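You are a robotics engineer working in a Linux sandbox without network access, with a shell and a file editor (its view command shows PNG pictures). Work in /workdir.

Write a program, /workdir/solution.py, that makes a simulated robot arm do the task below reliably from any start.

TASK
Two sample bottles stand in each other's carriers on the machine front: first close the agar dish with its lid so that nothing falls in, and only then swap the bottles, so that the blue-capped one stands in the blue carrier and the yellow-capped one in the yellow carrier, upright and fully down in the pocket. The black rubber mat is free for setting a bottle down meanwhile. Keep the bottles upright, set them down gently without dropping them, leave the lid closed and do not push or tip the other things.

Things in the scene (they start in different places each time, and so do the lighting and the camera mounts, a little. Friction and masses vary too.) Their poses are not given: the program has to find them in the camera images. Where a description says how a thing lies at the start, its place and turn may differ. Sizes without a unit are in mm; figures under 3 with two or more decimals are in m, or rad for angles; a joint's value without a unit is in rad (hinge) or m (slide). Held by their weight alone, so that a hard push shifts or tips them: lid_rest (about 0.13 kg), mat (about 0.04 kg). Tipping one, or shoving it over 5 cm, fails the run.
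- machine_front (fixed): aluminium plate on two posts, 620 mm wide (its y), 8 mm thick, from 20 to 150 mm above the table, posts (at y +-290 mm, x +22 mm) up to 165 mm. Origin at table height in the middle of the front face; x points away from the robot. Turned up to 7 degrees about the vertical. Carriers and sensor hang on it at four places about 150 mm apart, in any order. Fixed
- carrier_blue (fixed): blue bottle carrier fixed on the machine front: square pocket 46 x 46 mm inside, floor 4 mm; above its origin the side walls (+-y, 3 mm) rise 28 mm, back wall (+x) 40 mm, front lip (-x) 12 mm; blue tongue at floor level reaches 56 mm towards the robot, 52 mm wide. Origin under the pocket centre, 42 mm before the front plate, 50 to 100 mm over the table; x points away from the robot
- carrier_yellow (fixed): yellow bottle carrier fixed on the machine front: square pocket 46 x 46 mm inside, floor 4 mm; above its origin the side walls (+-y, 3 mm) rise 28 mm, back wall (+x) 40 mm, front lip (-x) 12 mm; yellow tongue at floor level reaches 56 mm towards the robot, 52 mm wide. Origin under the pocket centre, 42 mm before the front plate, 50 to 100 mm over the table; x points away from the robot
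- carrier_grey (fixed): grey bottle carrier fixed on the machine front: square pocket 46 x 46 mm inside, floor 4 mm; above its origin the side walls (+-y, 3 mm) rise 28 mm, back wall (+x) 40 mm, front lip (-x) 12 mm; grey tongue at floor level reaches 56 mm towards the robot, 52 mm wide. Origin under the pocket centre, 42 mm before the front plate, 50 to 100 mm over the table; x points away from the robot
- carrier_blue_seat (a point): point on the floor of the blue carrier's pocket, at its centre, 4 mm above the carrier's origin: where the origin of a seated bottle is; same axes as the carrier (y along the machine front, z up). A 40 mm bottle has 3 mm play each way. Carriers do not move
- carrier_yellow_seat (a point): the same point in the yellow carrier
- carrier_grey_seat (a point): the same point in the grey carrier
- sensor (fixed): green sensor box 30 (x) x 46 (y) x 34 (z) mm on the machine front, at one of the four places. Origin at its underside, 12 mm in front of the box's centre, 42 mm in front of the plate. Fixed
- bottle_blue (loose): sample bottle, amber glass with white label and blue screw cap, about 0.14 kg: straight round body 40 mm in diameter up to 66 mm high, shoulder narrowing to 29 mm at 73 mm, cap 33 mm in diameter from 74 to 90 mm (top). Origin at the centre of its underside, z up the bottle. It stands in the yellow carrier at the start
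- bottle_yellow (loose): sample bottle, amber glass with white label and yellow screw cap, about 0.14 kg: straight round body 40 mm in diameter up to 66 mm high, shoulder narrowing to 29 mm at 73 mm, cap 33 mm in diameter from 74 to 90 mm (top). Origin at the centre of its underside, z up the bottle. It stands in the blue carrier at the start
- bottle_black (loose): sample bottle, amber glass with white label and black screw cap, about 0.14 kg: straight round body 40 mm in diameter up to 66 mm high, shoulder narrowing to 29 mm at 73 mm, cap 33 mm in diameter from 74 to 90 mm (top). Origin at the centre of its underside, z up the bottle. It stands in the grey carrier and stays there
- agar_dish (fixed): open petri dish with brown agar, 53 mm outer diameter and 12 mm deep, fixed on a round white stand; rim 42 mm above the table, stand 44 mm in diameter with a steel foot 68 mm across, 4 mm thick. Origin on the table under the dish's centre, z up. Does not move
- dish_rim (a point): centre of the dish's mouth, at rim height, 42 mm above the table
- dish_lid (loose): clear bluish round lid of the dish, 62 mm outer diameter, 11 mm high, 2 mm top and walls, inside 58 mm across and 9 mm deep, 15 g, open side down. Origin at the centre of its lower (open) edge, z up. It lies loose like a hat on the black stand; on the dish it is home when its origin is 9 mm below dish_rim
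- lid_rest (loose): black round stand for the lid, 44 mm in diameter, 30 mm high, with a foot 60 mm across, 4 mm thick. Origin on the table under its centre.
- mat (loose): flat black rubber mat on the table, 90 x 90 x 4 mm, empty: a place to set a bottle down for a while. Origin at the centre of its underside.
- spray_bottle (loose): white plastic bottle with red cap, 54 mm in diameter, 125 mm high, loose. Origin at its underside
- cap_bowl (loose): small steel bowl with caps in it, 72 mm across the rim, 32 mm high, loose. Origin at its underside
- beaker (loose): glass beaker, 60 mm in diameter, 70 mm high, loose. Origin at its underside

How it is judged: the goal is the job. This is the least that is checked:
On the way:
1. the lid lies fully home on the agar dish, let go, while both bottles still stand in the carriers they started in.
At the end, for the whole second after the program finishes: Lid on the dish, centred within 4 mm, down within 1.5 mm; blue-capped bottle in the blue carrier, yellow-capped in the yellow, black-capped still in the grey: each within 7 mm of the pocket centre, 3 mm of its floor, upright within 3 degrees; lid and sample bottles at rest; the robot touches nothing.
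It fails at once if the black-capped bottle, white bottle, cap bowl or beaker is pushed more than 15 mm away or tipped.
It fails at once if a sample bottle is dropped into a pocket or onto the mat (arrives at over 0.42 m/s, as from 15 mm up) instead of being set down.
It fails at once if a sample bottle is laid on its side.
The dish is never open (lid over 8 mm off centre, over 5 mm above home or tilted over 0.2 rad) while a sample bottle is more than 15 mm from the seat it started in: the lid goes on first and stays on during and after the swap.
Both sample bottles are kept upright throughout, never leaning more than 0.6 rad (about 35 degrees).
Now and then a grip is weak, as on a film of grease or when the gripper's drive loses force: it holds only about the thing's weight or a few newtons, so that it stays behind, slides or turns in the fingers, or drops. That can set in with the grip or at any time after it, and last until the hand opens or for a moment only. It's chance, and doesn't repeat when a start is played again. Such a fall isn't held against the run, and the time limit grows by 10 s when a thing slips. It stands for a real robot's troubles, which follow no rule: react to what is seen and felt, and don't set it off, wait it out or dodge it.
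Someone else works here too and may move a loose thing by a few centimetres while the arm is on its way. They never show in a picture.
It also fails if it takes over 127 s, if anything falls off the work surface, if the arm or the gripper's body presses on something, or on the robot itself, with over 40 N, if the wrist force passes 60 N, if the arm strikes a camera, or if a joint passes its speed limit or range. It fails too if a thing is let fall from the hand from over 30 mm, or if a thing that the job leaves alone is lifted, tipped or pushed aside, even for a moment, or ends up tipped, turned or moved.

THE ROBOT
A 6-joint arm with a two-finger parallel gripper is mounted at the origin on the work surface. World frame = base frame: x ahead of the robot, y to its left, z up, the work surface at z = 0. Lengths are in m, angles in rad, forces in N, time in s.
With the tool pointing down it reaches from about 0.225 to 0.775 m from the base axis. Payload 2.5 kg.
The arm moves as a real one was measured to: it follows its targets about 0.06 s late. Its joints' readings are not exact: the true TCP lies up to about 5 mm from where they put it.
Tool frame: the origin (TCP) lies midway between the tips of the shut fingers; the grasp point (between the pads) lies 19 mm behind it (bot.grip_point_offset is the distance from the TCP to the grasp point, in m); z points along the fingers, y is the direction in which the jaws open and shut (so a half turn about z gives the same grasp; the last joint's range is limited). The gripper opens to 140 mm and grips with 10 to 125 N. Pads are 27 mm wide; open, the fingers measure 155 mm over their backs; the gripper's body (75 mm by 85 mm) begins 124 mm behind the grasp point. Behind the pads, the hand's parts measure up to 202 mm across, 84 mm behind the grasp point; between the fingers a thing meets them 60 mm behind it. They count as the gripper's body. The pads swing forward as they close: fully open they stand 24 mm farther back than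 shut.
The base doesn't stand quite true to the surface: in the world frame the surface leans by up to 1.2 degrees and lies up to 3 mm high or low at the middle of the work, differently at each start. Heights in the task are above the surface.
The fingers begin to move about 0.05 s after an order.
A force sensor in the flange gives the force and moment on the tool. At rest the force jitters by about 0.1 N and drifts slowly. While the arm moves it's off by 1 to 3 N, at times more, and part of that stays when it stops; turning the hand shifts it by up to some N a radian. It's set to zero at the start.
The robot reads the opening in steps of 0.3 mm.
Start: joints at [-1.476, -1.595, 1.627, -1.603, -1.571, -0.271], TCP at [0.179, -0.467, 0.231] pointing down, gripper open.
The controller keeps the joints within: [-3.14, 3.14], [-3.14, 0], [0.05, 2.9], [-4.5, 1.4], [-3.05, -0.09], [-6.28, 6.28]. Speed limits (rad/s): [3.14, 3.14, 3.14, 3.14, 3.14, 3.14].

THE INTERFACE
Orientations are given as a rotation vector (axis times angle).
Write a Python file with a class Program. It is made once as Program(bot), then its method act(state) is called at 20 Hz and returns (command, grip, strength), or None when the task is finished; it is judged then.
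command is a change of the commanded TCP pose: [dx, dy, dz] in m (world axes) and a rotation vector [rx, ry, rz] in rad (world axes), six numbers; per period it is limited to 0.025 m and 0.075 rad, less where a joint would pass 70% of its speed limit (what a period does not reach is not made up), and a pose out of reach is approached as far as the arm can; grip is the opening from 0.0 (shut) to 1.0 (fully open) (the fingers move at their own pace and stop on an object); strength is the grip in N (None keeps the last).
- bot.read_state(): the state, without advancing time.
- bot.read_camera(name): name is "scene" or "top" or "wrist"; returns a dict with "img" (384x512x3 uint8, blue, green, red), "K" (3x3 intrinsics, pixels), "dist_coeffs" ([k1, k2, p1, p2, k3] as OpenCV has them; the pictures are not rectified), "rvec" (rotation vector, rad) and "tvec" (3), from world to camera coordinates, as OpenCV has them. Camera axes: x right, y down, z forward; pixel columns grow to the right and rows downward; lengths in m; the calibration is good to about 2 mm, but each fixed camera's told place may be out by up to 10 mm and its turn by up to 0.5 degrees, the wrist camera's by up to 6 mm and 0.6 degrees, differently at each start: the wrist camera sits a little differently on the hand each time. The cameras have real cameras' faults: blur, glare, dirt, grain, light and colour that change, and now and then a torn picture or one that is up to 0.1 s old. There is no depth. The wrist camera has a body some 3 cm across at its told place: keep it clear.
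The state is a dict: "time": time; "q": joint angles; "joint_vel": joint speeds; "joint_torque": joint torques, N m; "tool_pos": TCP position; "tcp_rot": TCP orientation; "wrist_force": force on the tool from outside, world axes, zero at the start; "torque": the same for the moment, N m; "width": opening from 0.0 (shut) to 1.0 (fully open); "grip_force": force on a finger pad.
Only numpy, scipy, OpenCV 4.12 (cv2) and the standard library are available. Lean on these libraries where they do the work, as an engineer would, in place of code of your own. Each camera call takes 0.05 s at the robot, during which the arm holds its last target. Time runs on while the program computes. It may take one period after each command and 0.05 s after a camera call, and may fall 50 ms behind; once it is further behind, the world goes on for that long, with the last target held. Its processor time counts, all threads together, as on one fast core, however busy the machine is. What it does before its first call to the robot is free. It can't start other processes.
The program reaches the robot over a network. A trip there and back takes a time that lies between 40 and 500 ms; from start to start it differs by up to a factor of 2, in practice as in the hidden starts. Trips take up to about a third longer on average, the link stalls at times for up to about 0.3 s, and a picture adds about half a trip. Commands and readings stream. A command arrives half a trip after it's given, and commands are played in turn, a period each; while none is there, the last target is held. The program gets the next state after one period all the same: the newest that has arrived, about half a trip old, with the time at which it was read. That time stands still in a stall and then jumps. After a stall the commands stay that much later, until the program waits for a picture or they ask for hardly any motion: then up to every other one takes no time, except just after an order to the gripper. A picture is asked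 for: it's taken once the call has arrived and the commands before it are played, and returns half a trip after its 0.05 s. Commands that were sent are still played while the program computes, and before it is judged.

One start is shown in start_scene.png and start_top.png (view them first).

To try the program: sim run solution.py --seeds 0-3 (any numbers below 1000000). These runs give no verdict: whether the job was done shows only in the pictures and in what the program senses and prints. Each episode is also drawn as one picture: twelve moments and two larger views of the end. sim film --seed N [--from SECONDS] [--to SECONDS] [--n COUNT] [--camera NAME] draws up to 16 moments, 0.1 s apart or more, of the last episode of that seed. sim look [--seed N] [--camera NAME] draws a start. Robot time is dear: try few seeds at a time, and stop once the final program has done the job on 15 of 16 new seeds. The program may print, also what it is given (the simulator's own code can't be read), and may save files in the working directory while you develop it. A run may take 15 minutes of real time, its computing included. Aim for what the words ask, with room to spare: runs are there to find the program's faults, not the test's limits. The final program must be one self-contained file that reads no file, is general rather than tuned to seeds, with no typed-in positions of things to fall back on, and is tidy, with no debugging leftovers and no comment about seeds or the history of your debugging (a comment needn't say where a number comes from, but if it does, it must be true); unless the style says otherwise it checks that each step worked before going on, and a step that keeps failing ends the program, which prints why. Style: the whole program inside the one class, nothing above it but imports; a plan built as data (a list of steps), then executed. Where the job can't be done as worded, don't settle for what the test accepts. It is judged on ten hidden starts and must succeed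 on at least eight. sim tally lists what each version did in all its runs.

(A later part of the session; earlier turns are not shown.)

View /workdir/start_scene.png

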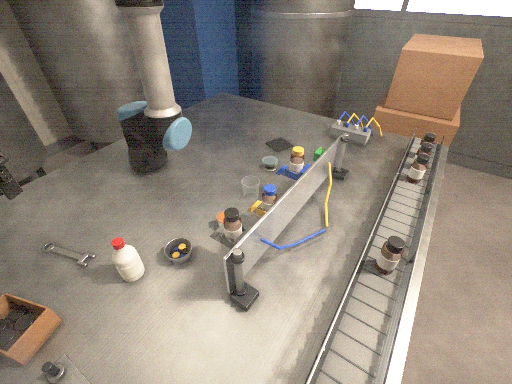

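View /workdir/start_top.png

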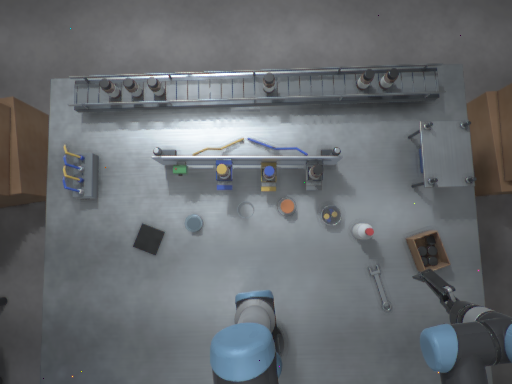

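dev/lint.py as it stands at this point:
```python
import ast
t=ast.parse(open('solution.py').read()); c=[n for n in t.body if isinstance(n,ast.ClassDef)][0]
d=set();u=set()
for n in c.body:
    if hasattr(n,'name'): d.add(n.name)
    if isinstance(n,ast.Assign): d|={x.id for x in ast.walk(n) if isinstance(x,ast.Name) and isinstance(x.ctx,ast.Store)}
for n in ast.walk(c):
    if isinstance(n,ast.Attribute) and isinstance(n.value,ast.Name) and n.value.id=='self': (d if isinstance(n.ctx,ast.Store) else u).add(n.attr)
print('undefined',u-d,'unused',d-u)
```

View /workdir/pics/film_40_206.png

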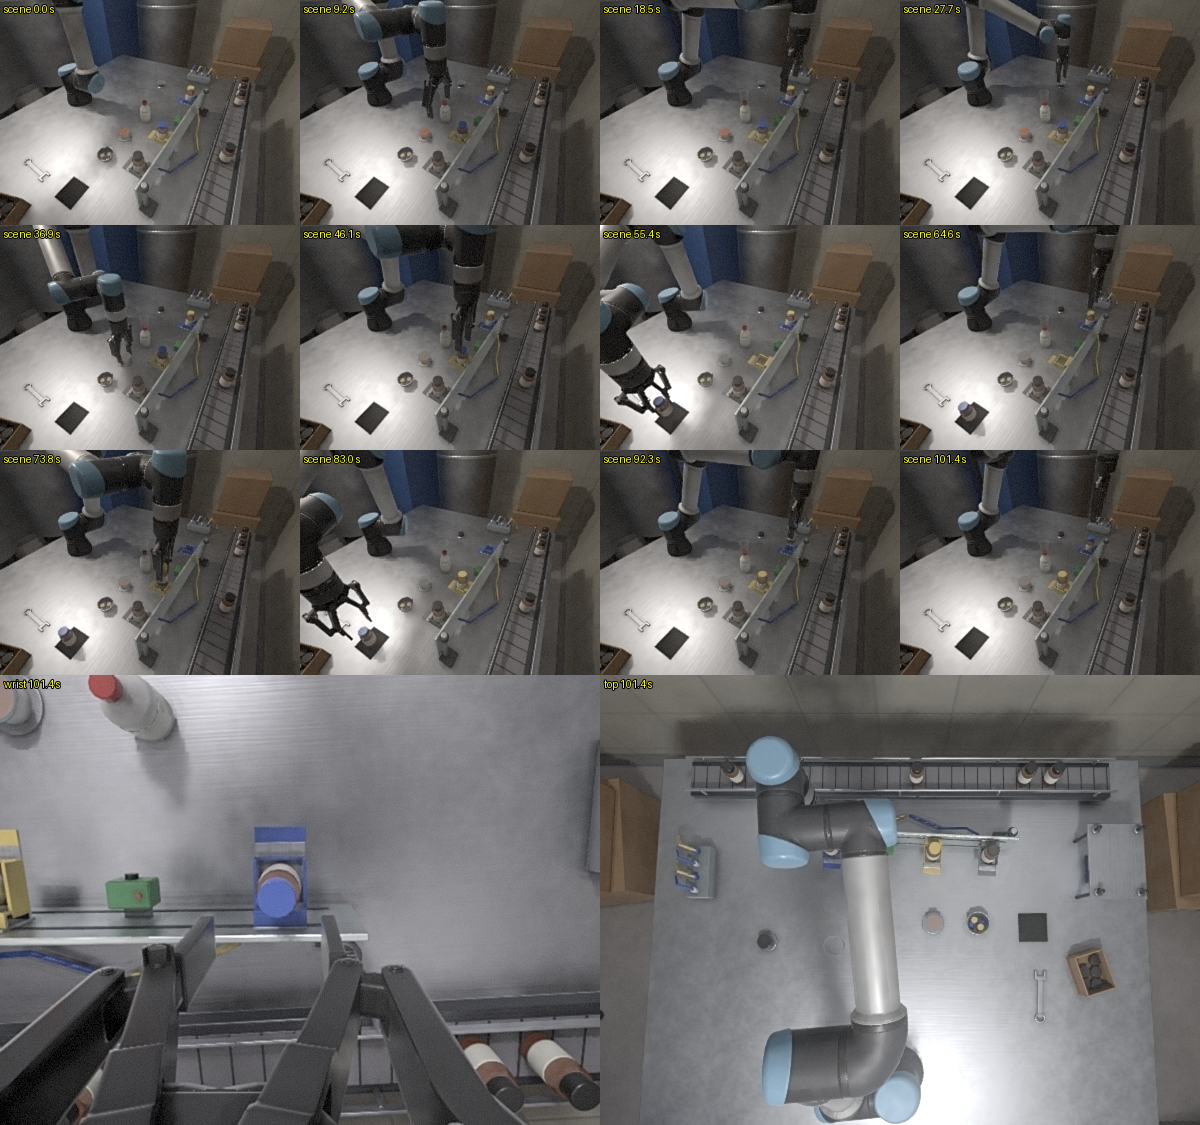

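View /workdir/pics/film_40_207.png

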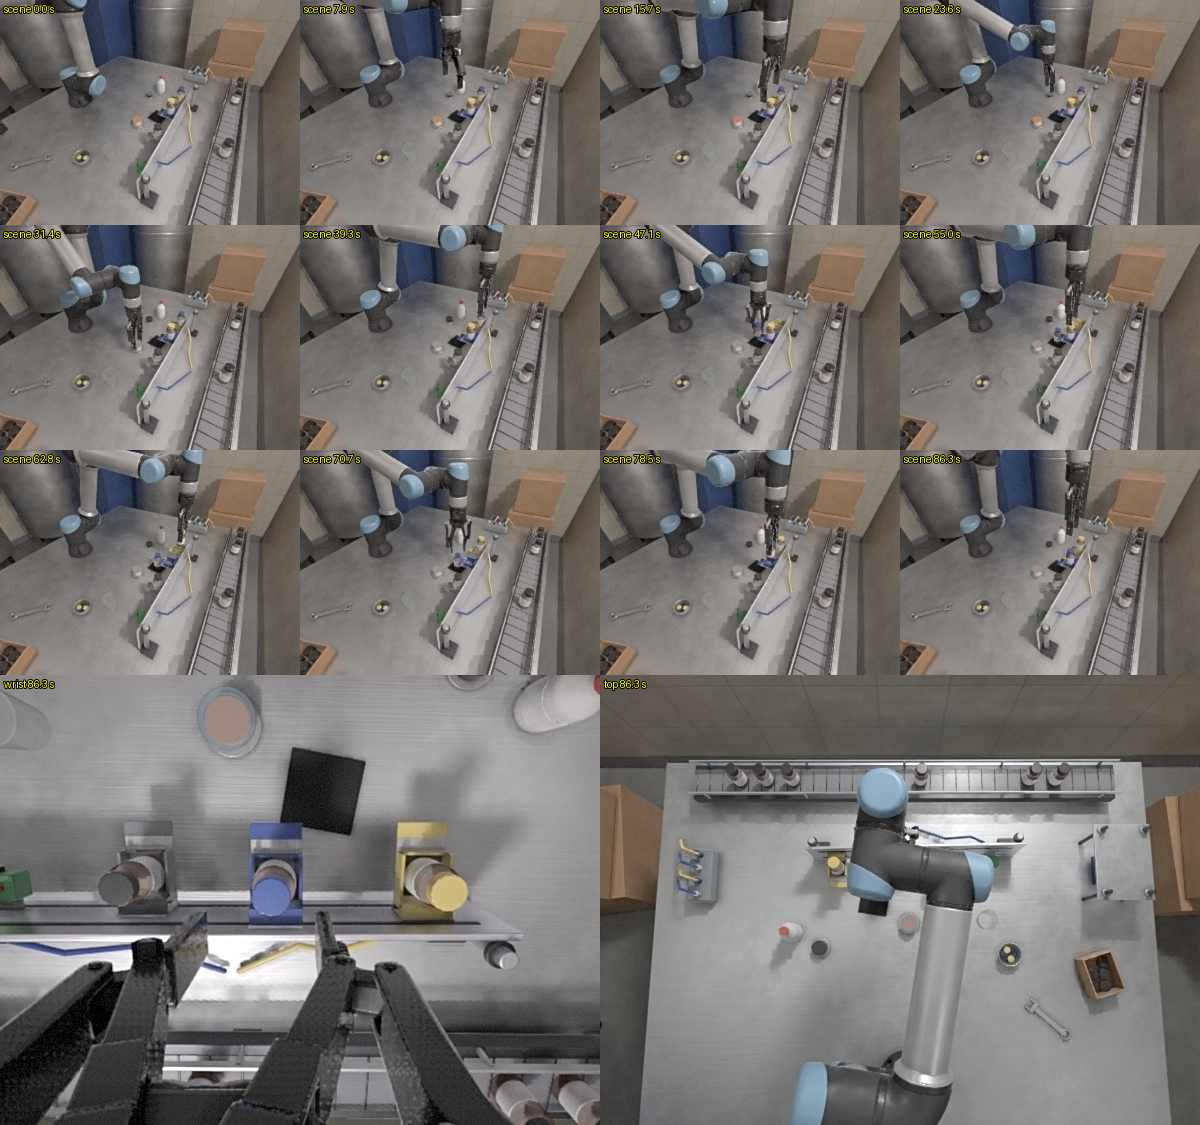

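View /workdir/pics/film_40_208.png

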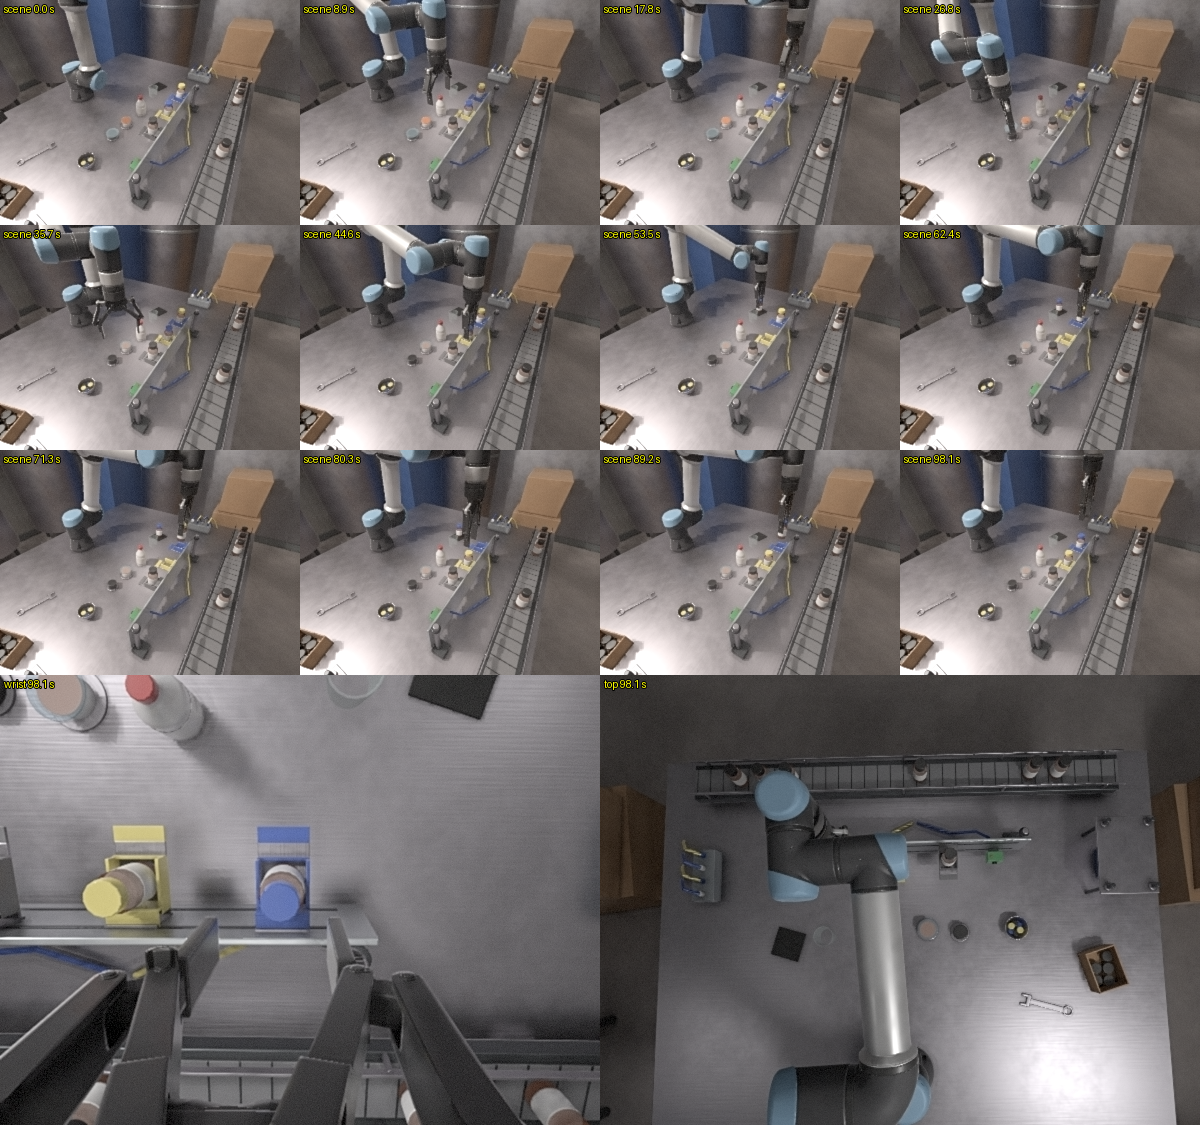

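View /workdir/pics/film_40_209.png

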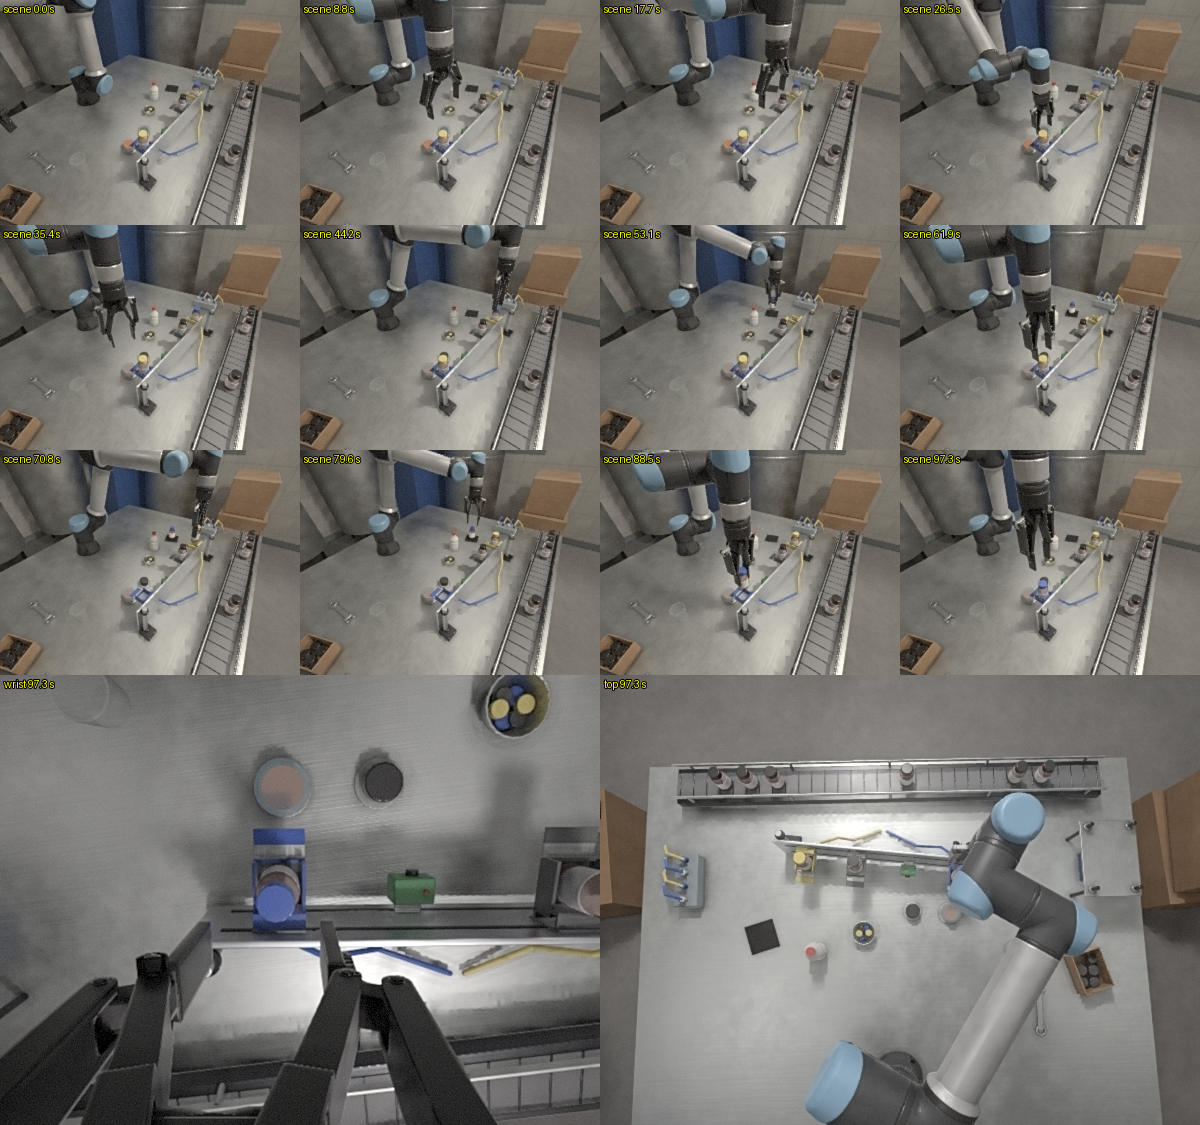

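```bash
cd /workdir && sim run solution.py --seeds 210-215; sim tally | tail -3
```

```text
seed 210: ran (92.4 s, 0.37 s of it while the program computed)
  peaks (forces smoothed over 0.04 s; joint_speed as a share of its limit): {'wrist_N': 22.42, 'joint_speed': 0.45}
  printed:
    Done: the dish is closed and the bottles are swapped.
seed 211: ran (95.4 s, 0.36 s of it while the program computed)
  peaks (forces smoothed over 0.04 s; joint_speed as a share of its limit): {'wrist_N': 27.99, 'joint_speed': 0.43}
  printed:
    Done: the dish is closed and the bottles are swapped.
seed 212: ran (87.23 s, 0.33 s of it while the program computed)
  peaks (forces smoothed over 0.04 s; joint_speed as a share of its limit): {'wrist_N': 24.89, 'joint_speed': 0.57}
  printed:
    Done: the dish is closed and the bottles are swapped.
seed 213: ran (96.04 s, 0.42 s of it while the program computed)
  peaks (forces smoothed over 0.04 s; joint_speed as a share of its limit): {'wrist_N': 31.96, 'joint_speed': 0.42}
  printed:
    Done: the dish is closed and the bottles are swapped.
seed 214: ran (100.33 s, 0.45 s of it while the program computed)
  peaks (forces smoothed over 0.04 s; joint_speed as a share of its limit): {'wrist_N': 32.34, 'joint_speed': 0.62}
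  printed:
    The bottle stopped 21 mm short; trying again.
    Failed to put the yellow bottle in its carrier (attempt 1): the bottle does not stand where it was set down.
    Done: the dish is closed and the bottles are swapped.
seed 215: ran (91.47 s, 0.41 s of it while the program computed)
  peaks (forces smoothed over 0.04 s; joint_speed as a share of its limit): {'wrist_N': 28.46, 'joint_speed': 0.61}
  printed:
    Done: the dish is closed and the bottles are swapped.
seed 210 drawn, picture: /workdir/pics/film_46_210.png
seed 211 drawn, picture: /workdir/pics/film_46_211.png
seed 212 drawn, picture: /workdir/pics/film_46_212.png
seed 213 drawn, picture: /workdir/pics/film_46_213.png
seed 214 drawn, picture: /workdir/pics/film_46_214.png
seed 215 drawn, picture: /workdir/pics/film_46_215.png
6 run
version 14, dev/i1.py: 1 runs, on seeds 104; peak wrist force 19 N, highest fall 6 mm, largest shift of a thing to be left alone 0 mm
version 15, dev/cur.py: 6 runs, on seeds 106-111; peak wrist force 33 N, highest fall 1 mm, largest shift of a thing to be left alone 0 mm
version 16, solution.py as it stands: 16 runs, on seeds 200-215; peak wrist force 33 N, highest fall 2 mm, largest shift of a thing to be left alone 0 mm
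```

View /workdir/pics/film_46_210.png

View /workdir/pics/film_46_211.png

View /workdir/pics/film_46_212.png

View /workdir/pics/film_46_213.png

View /workdir/pics/film_46_214.png

View /workdir/pics/film_46_215.png

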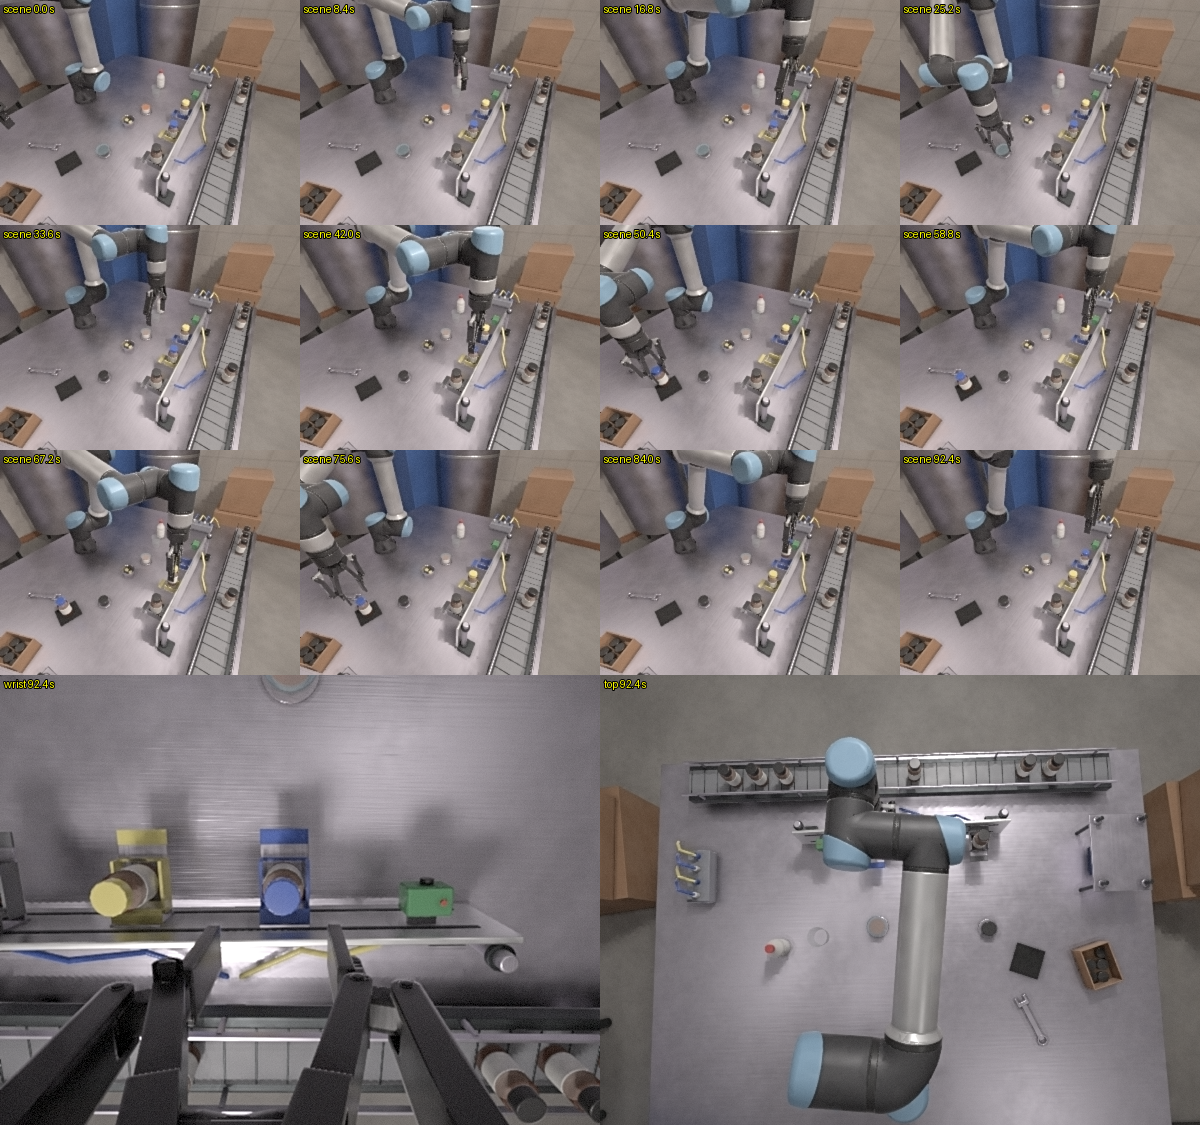

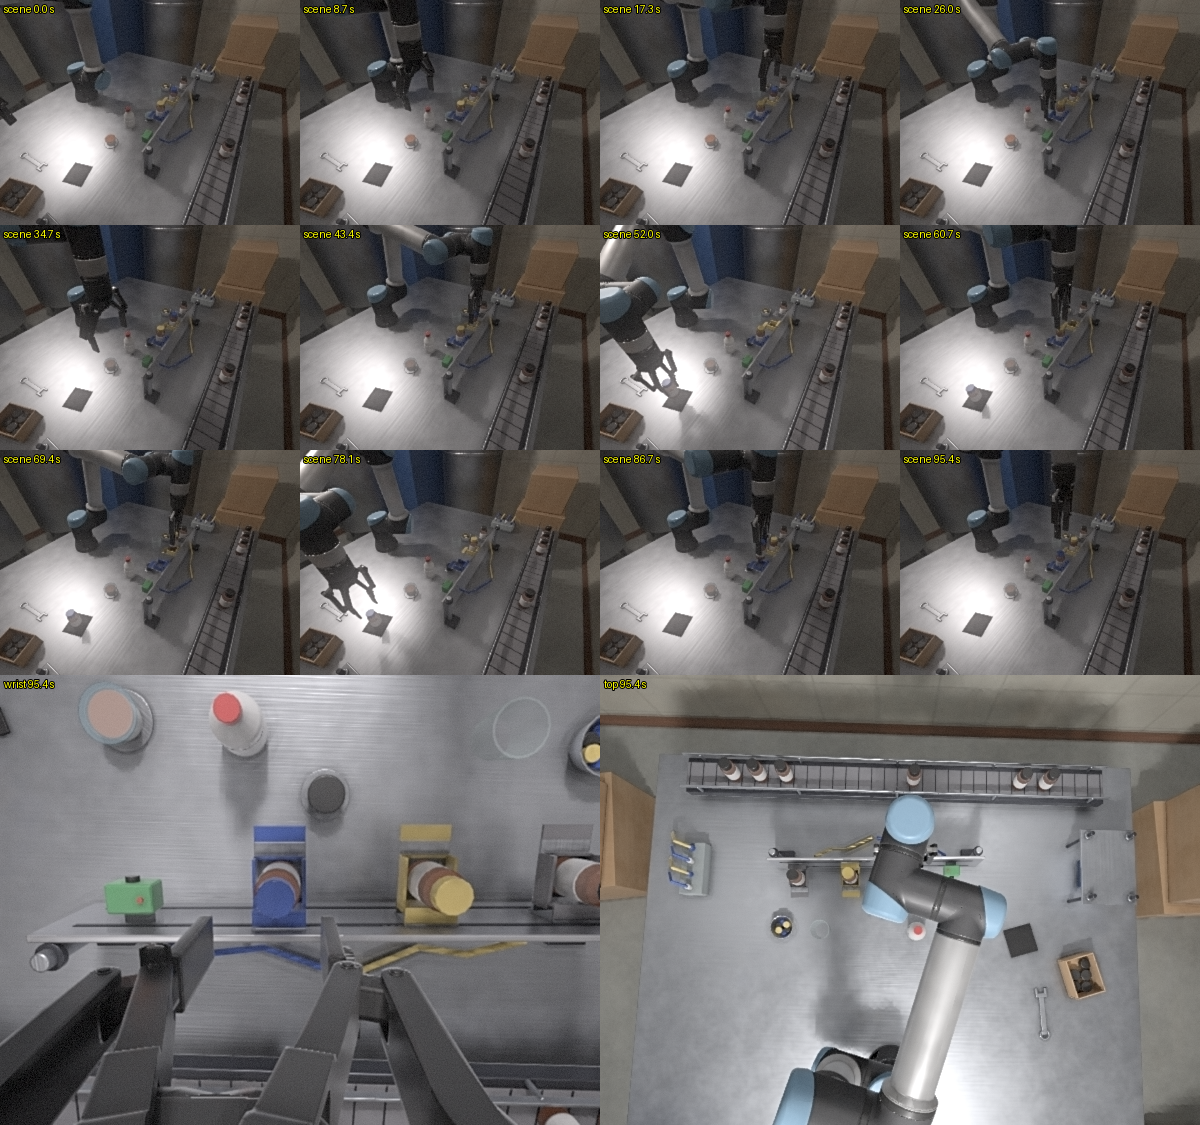

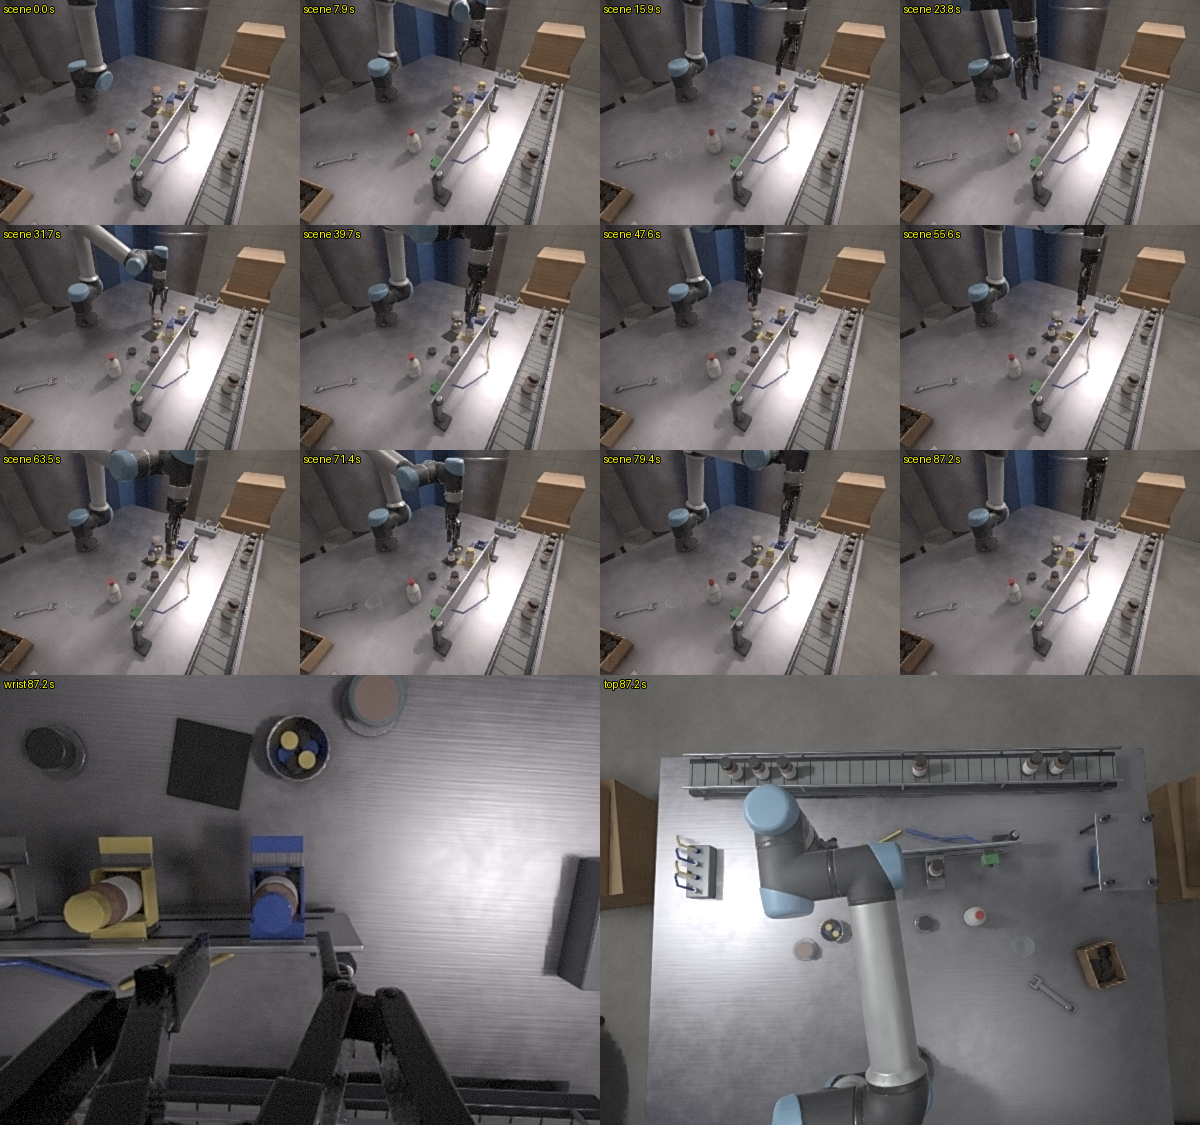

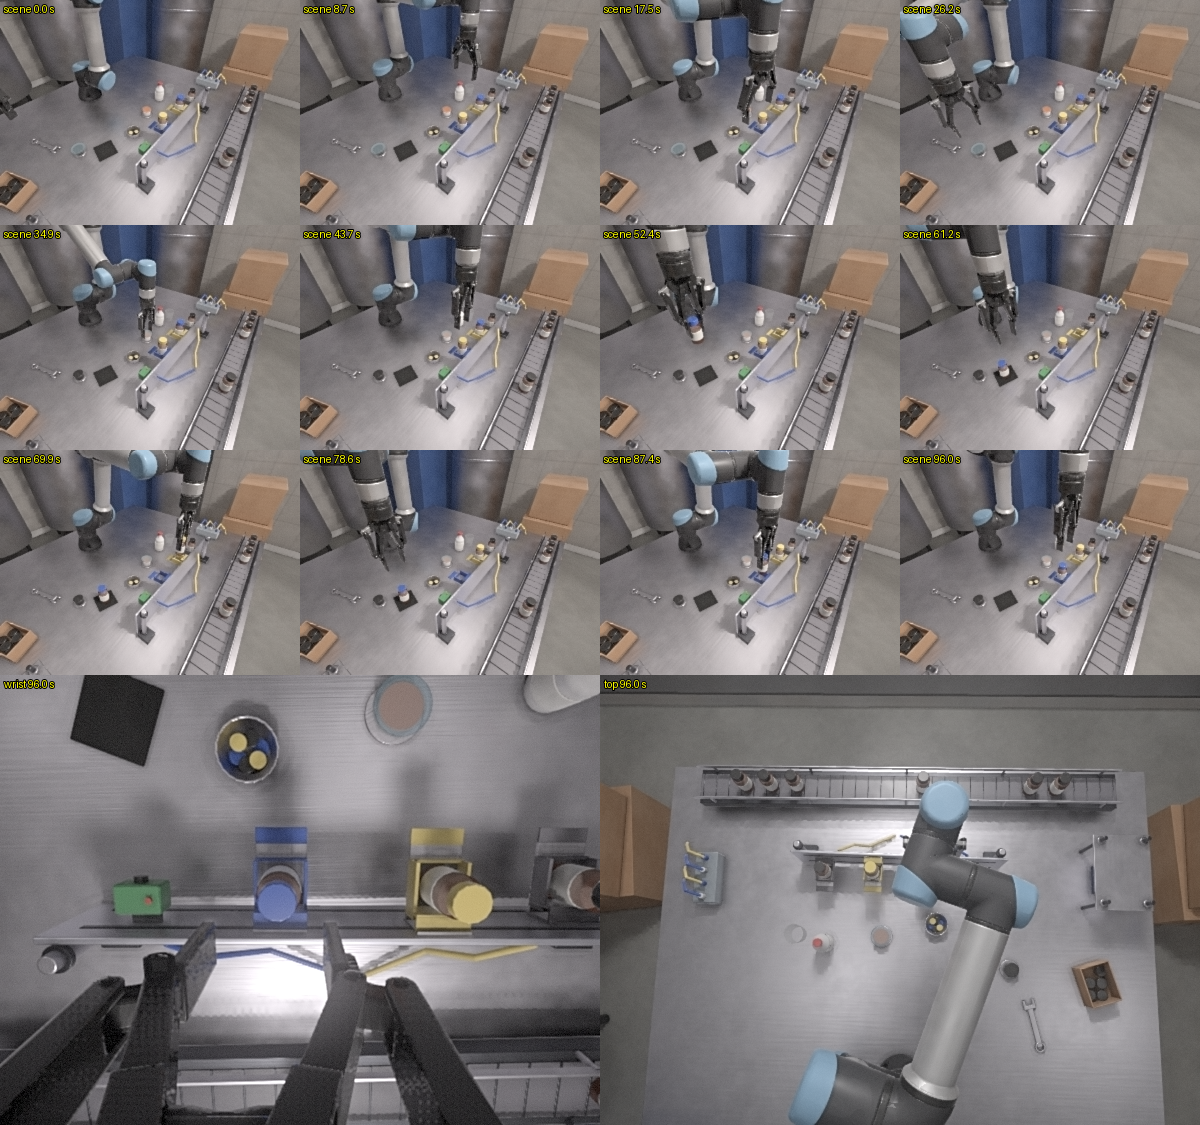

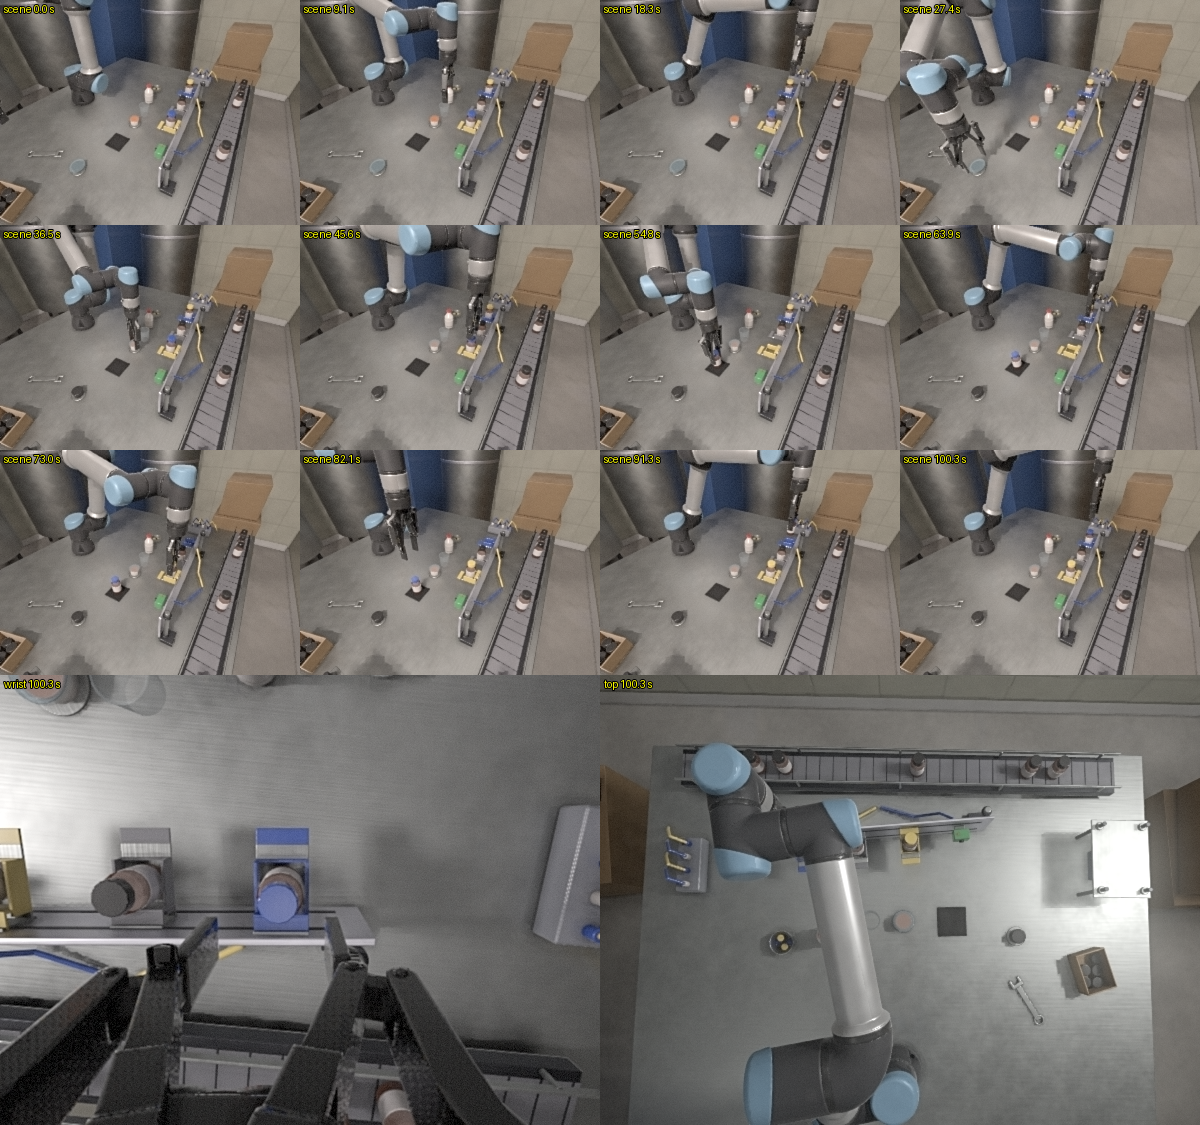

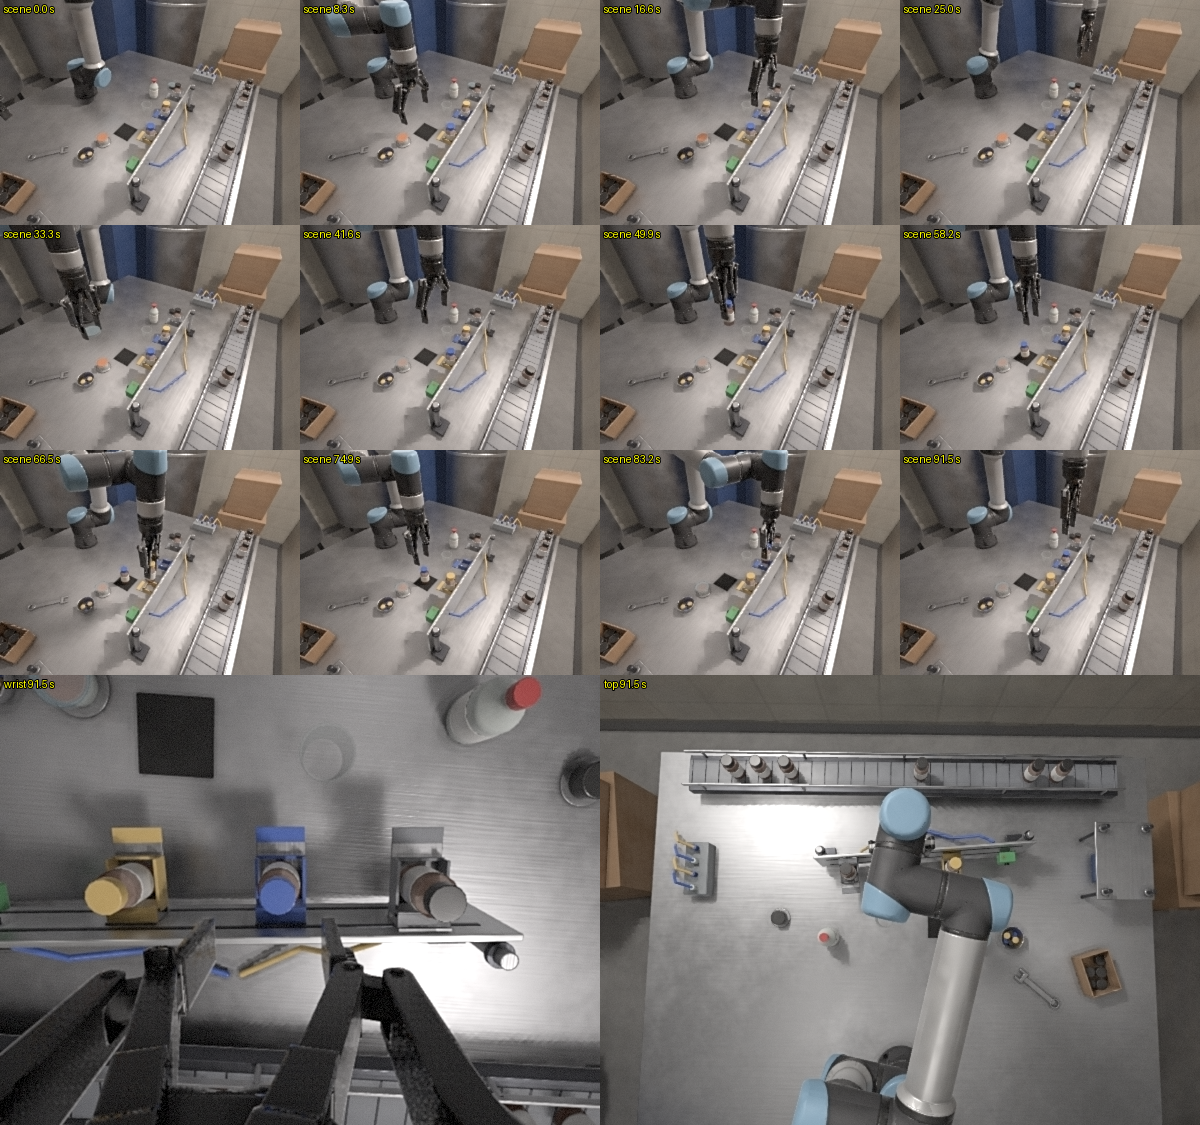

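```bash
cd /workdir && sim film --seed 214 --from 69 --to 81 --n 16 --camera wrist; python3 dev/lint.py; grep -n -i -E "seed|debug|dbg|open\(|TODO" solution.py; wc -l solution.py
```

```text
picture: /workdir/pics/part_2_214.png
undefined set() unused {'__init__', 'act'}
933 solution.py
```

View /workdir/pics/part_2_214.png

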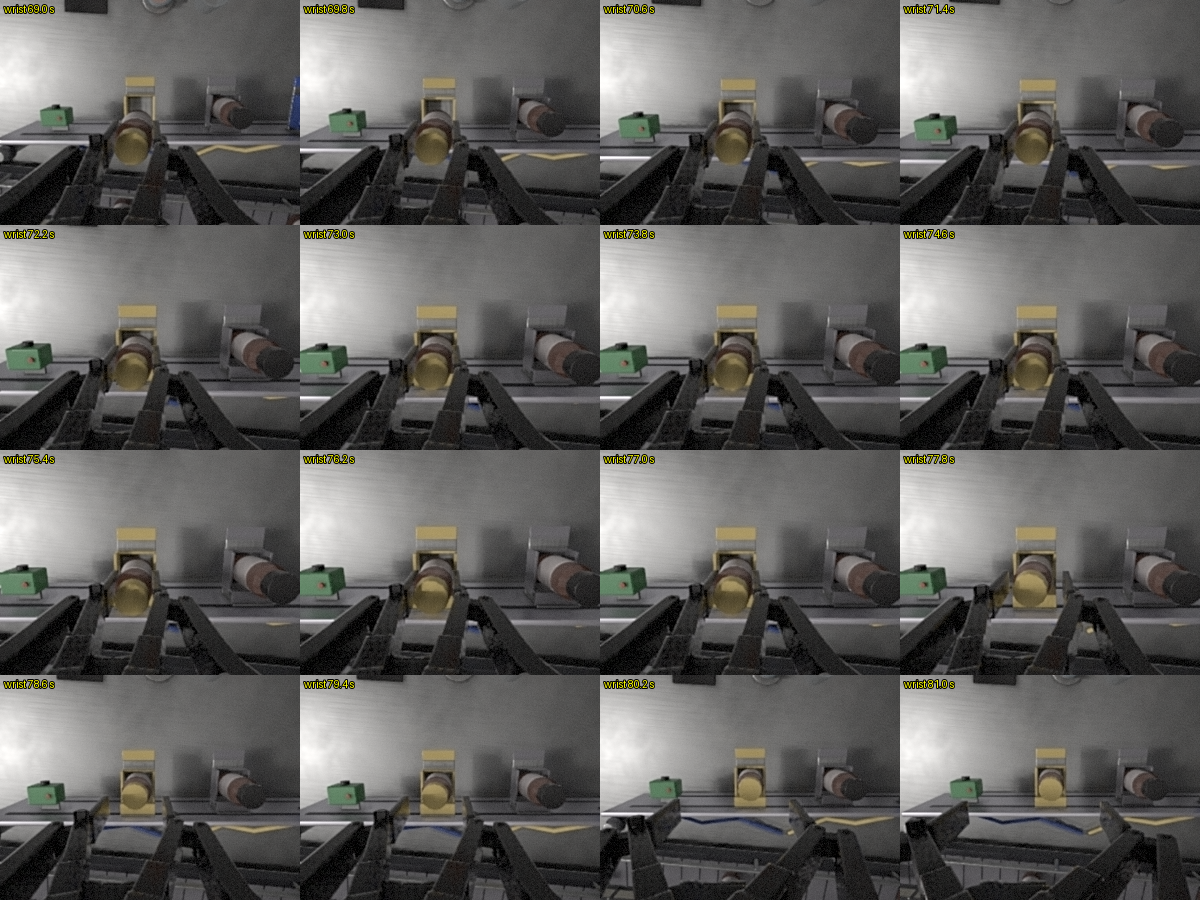

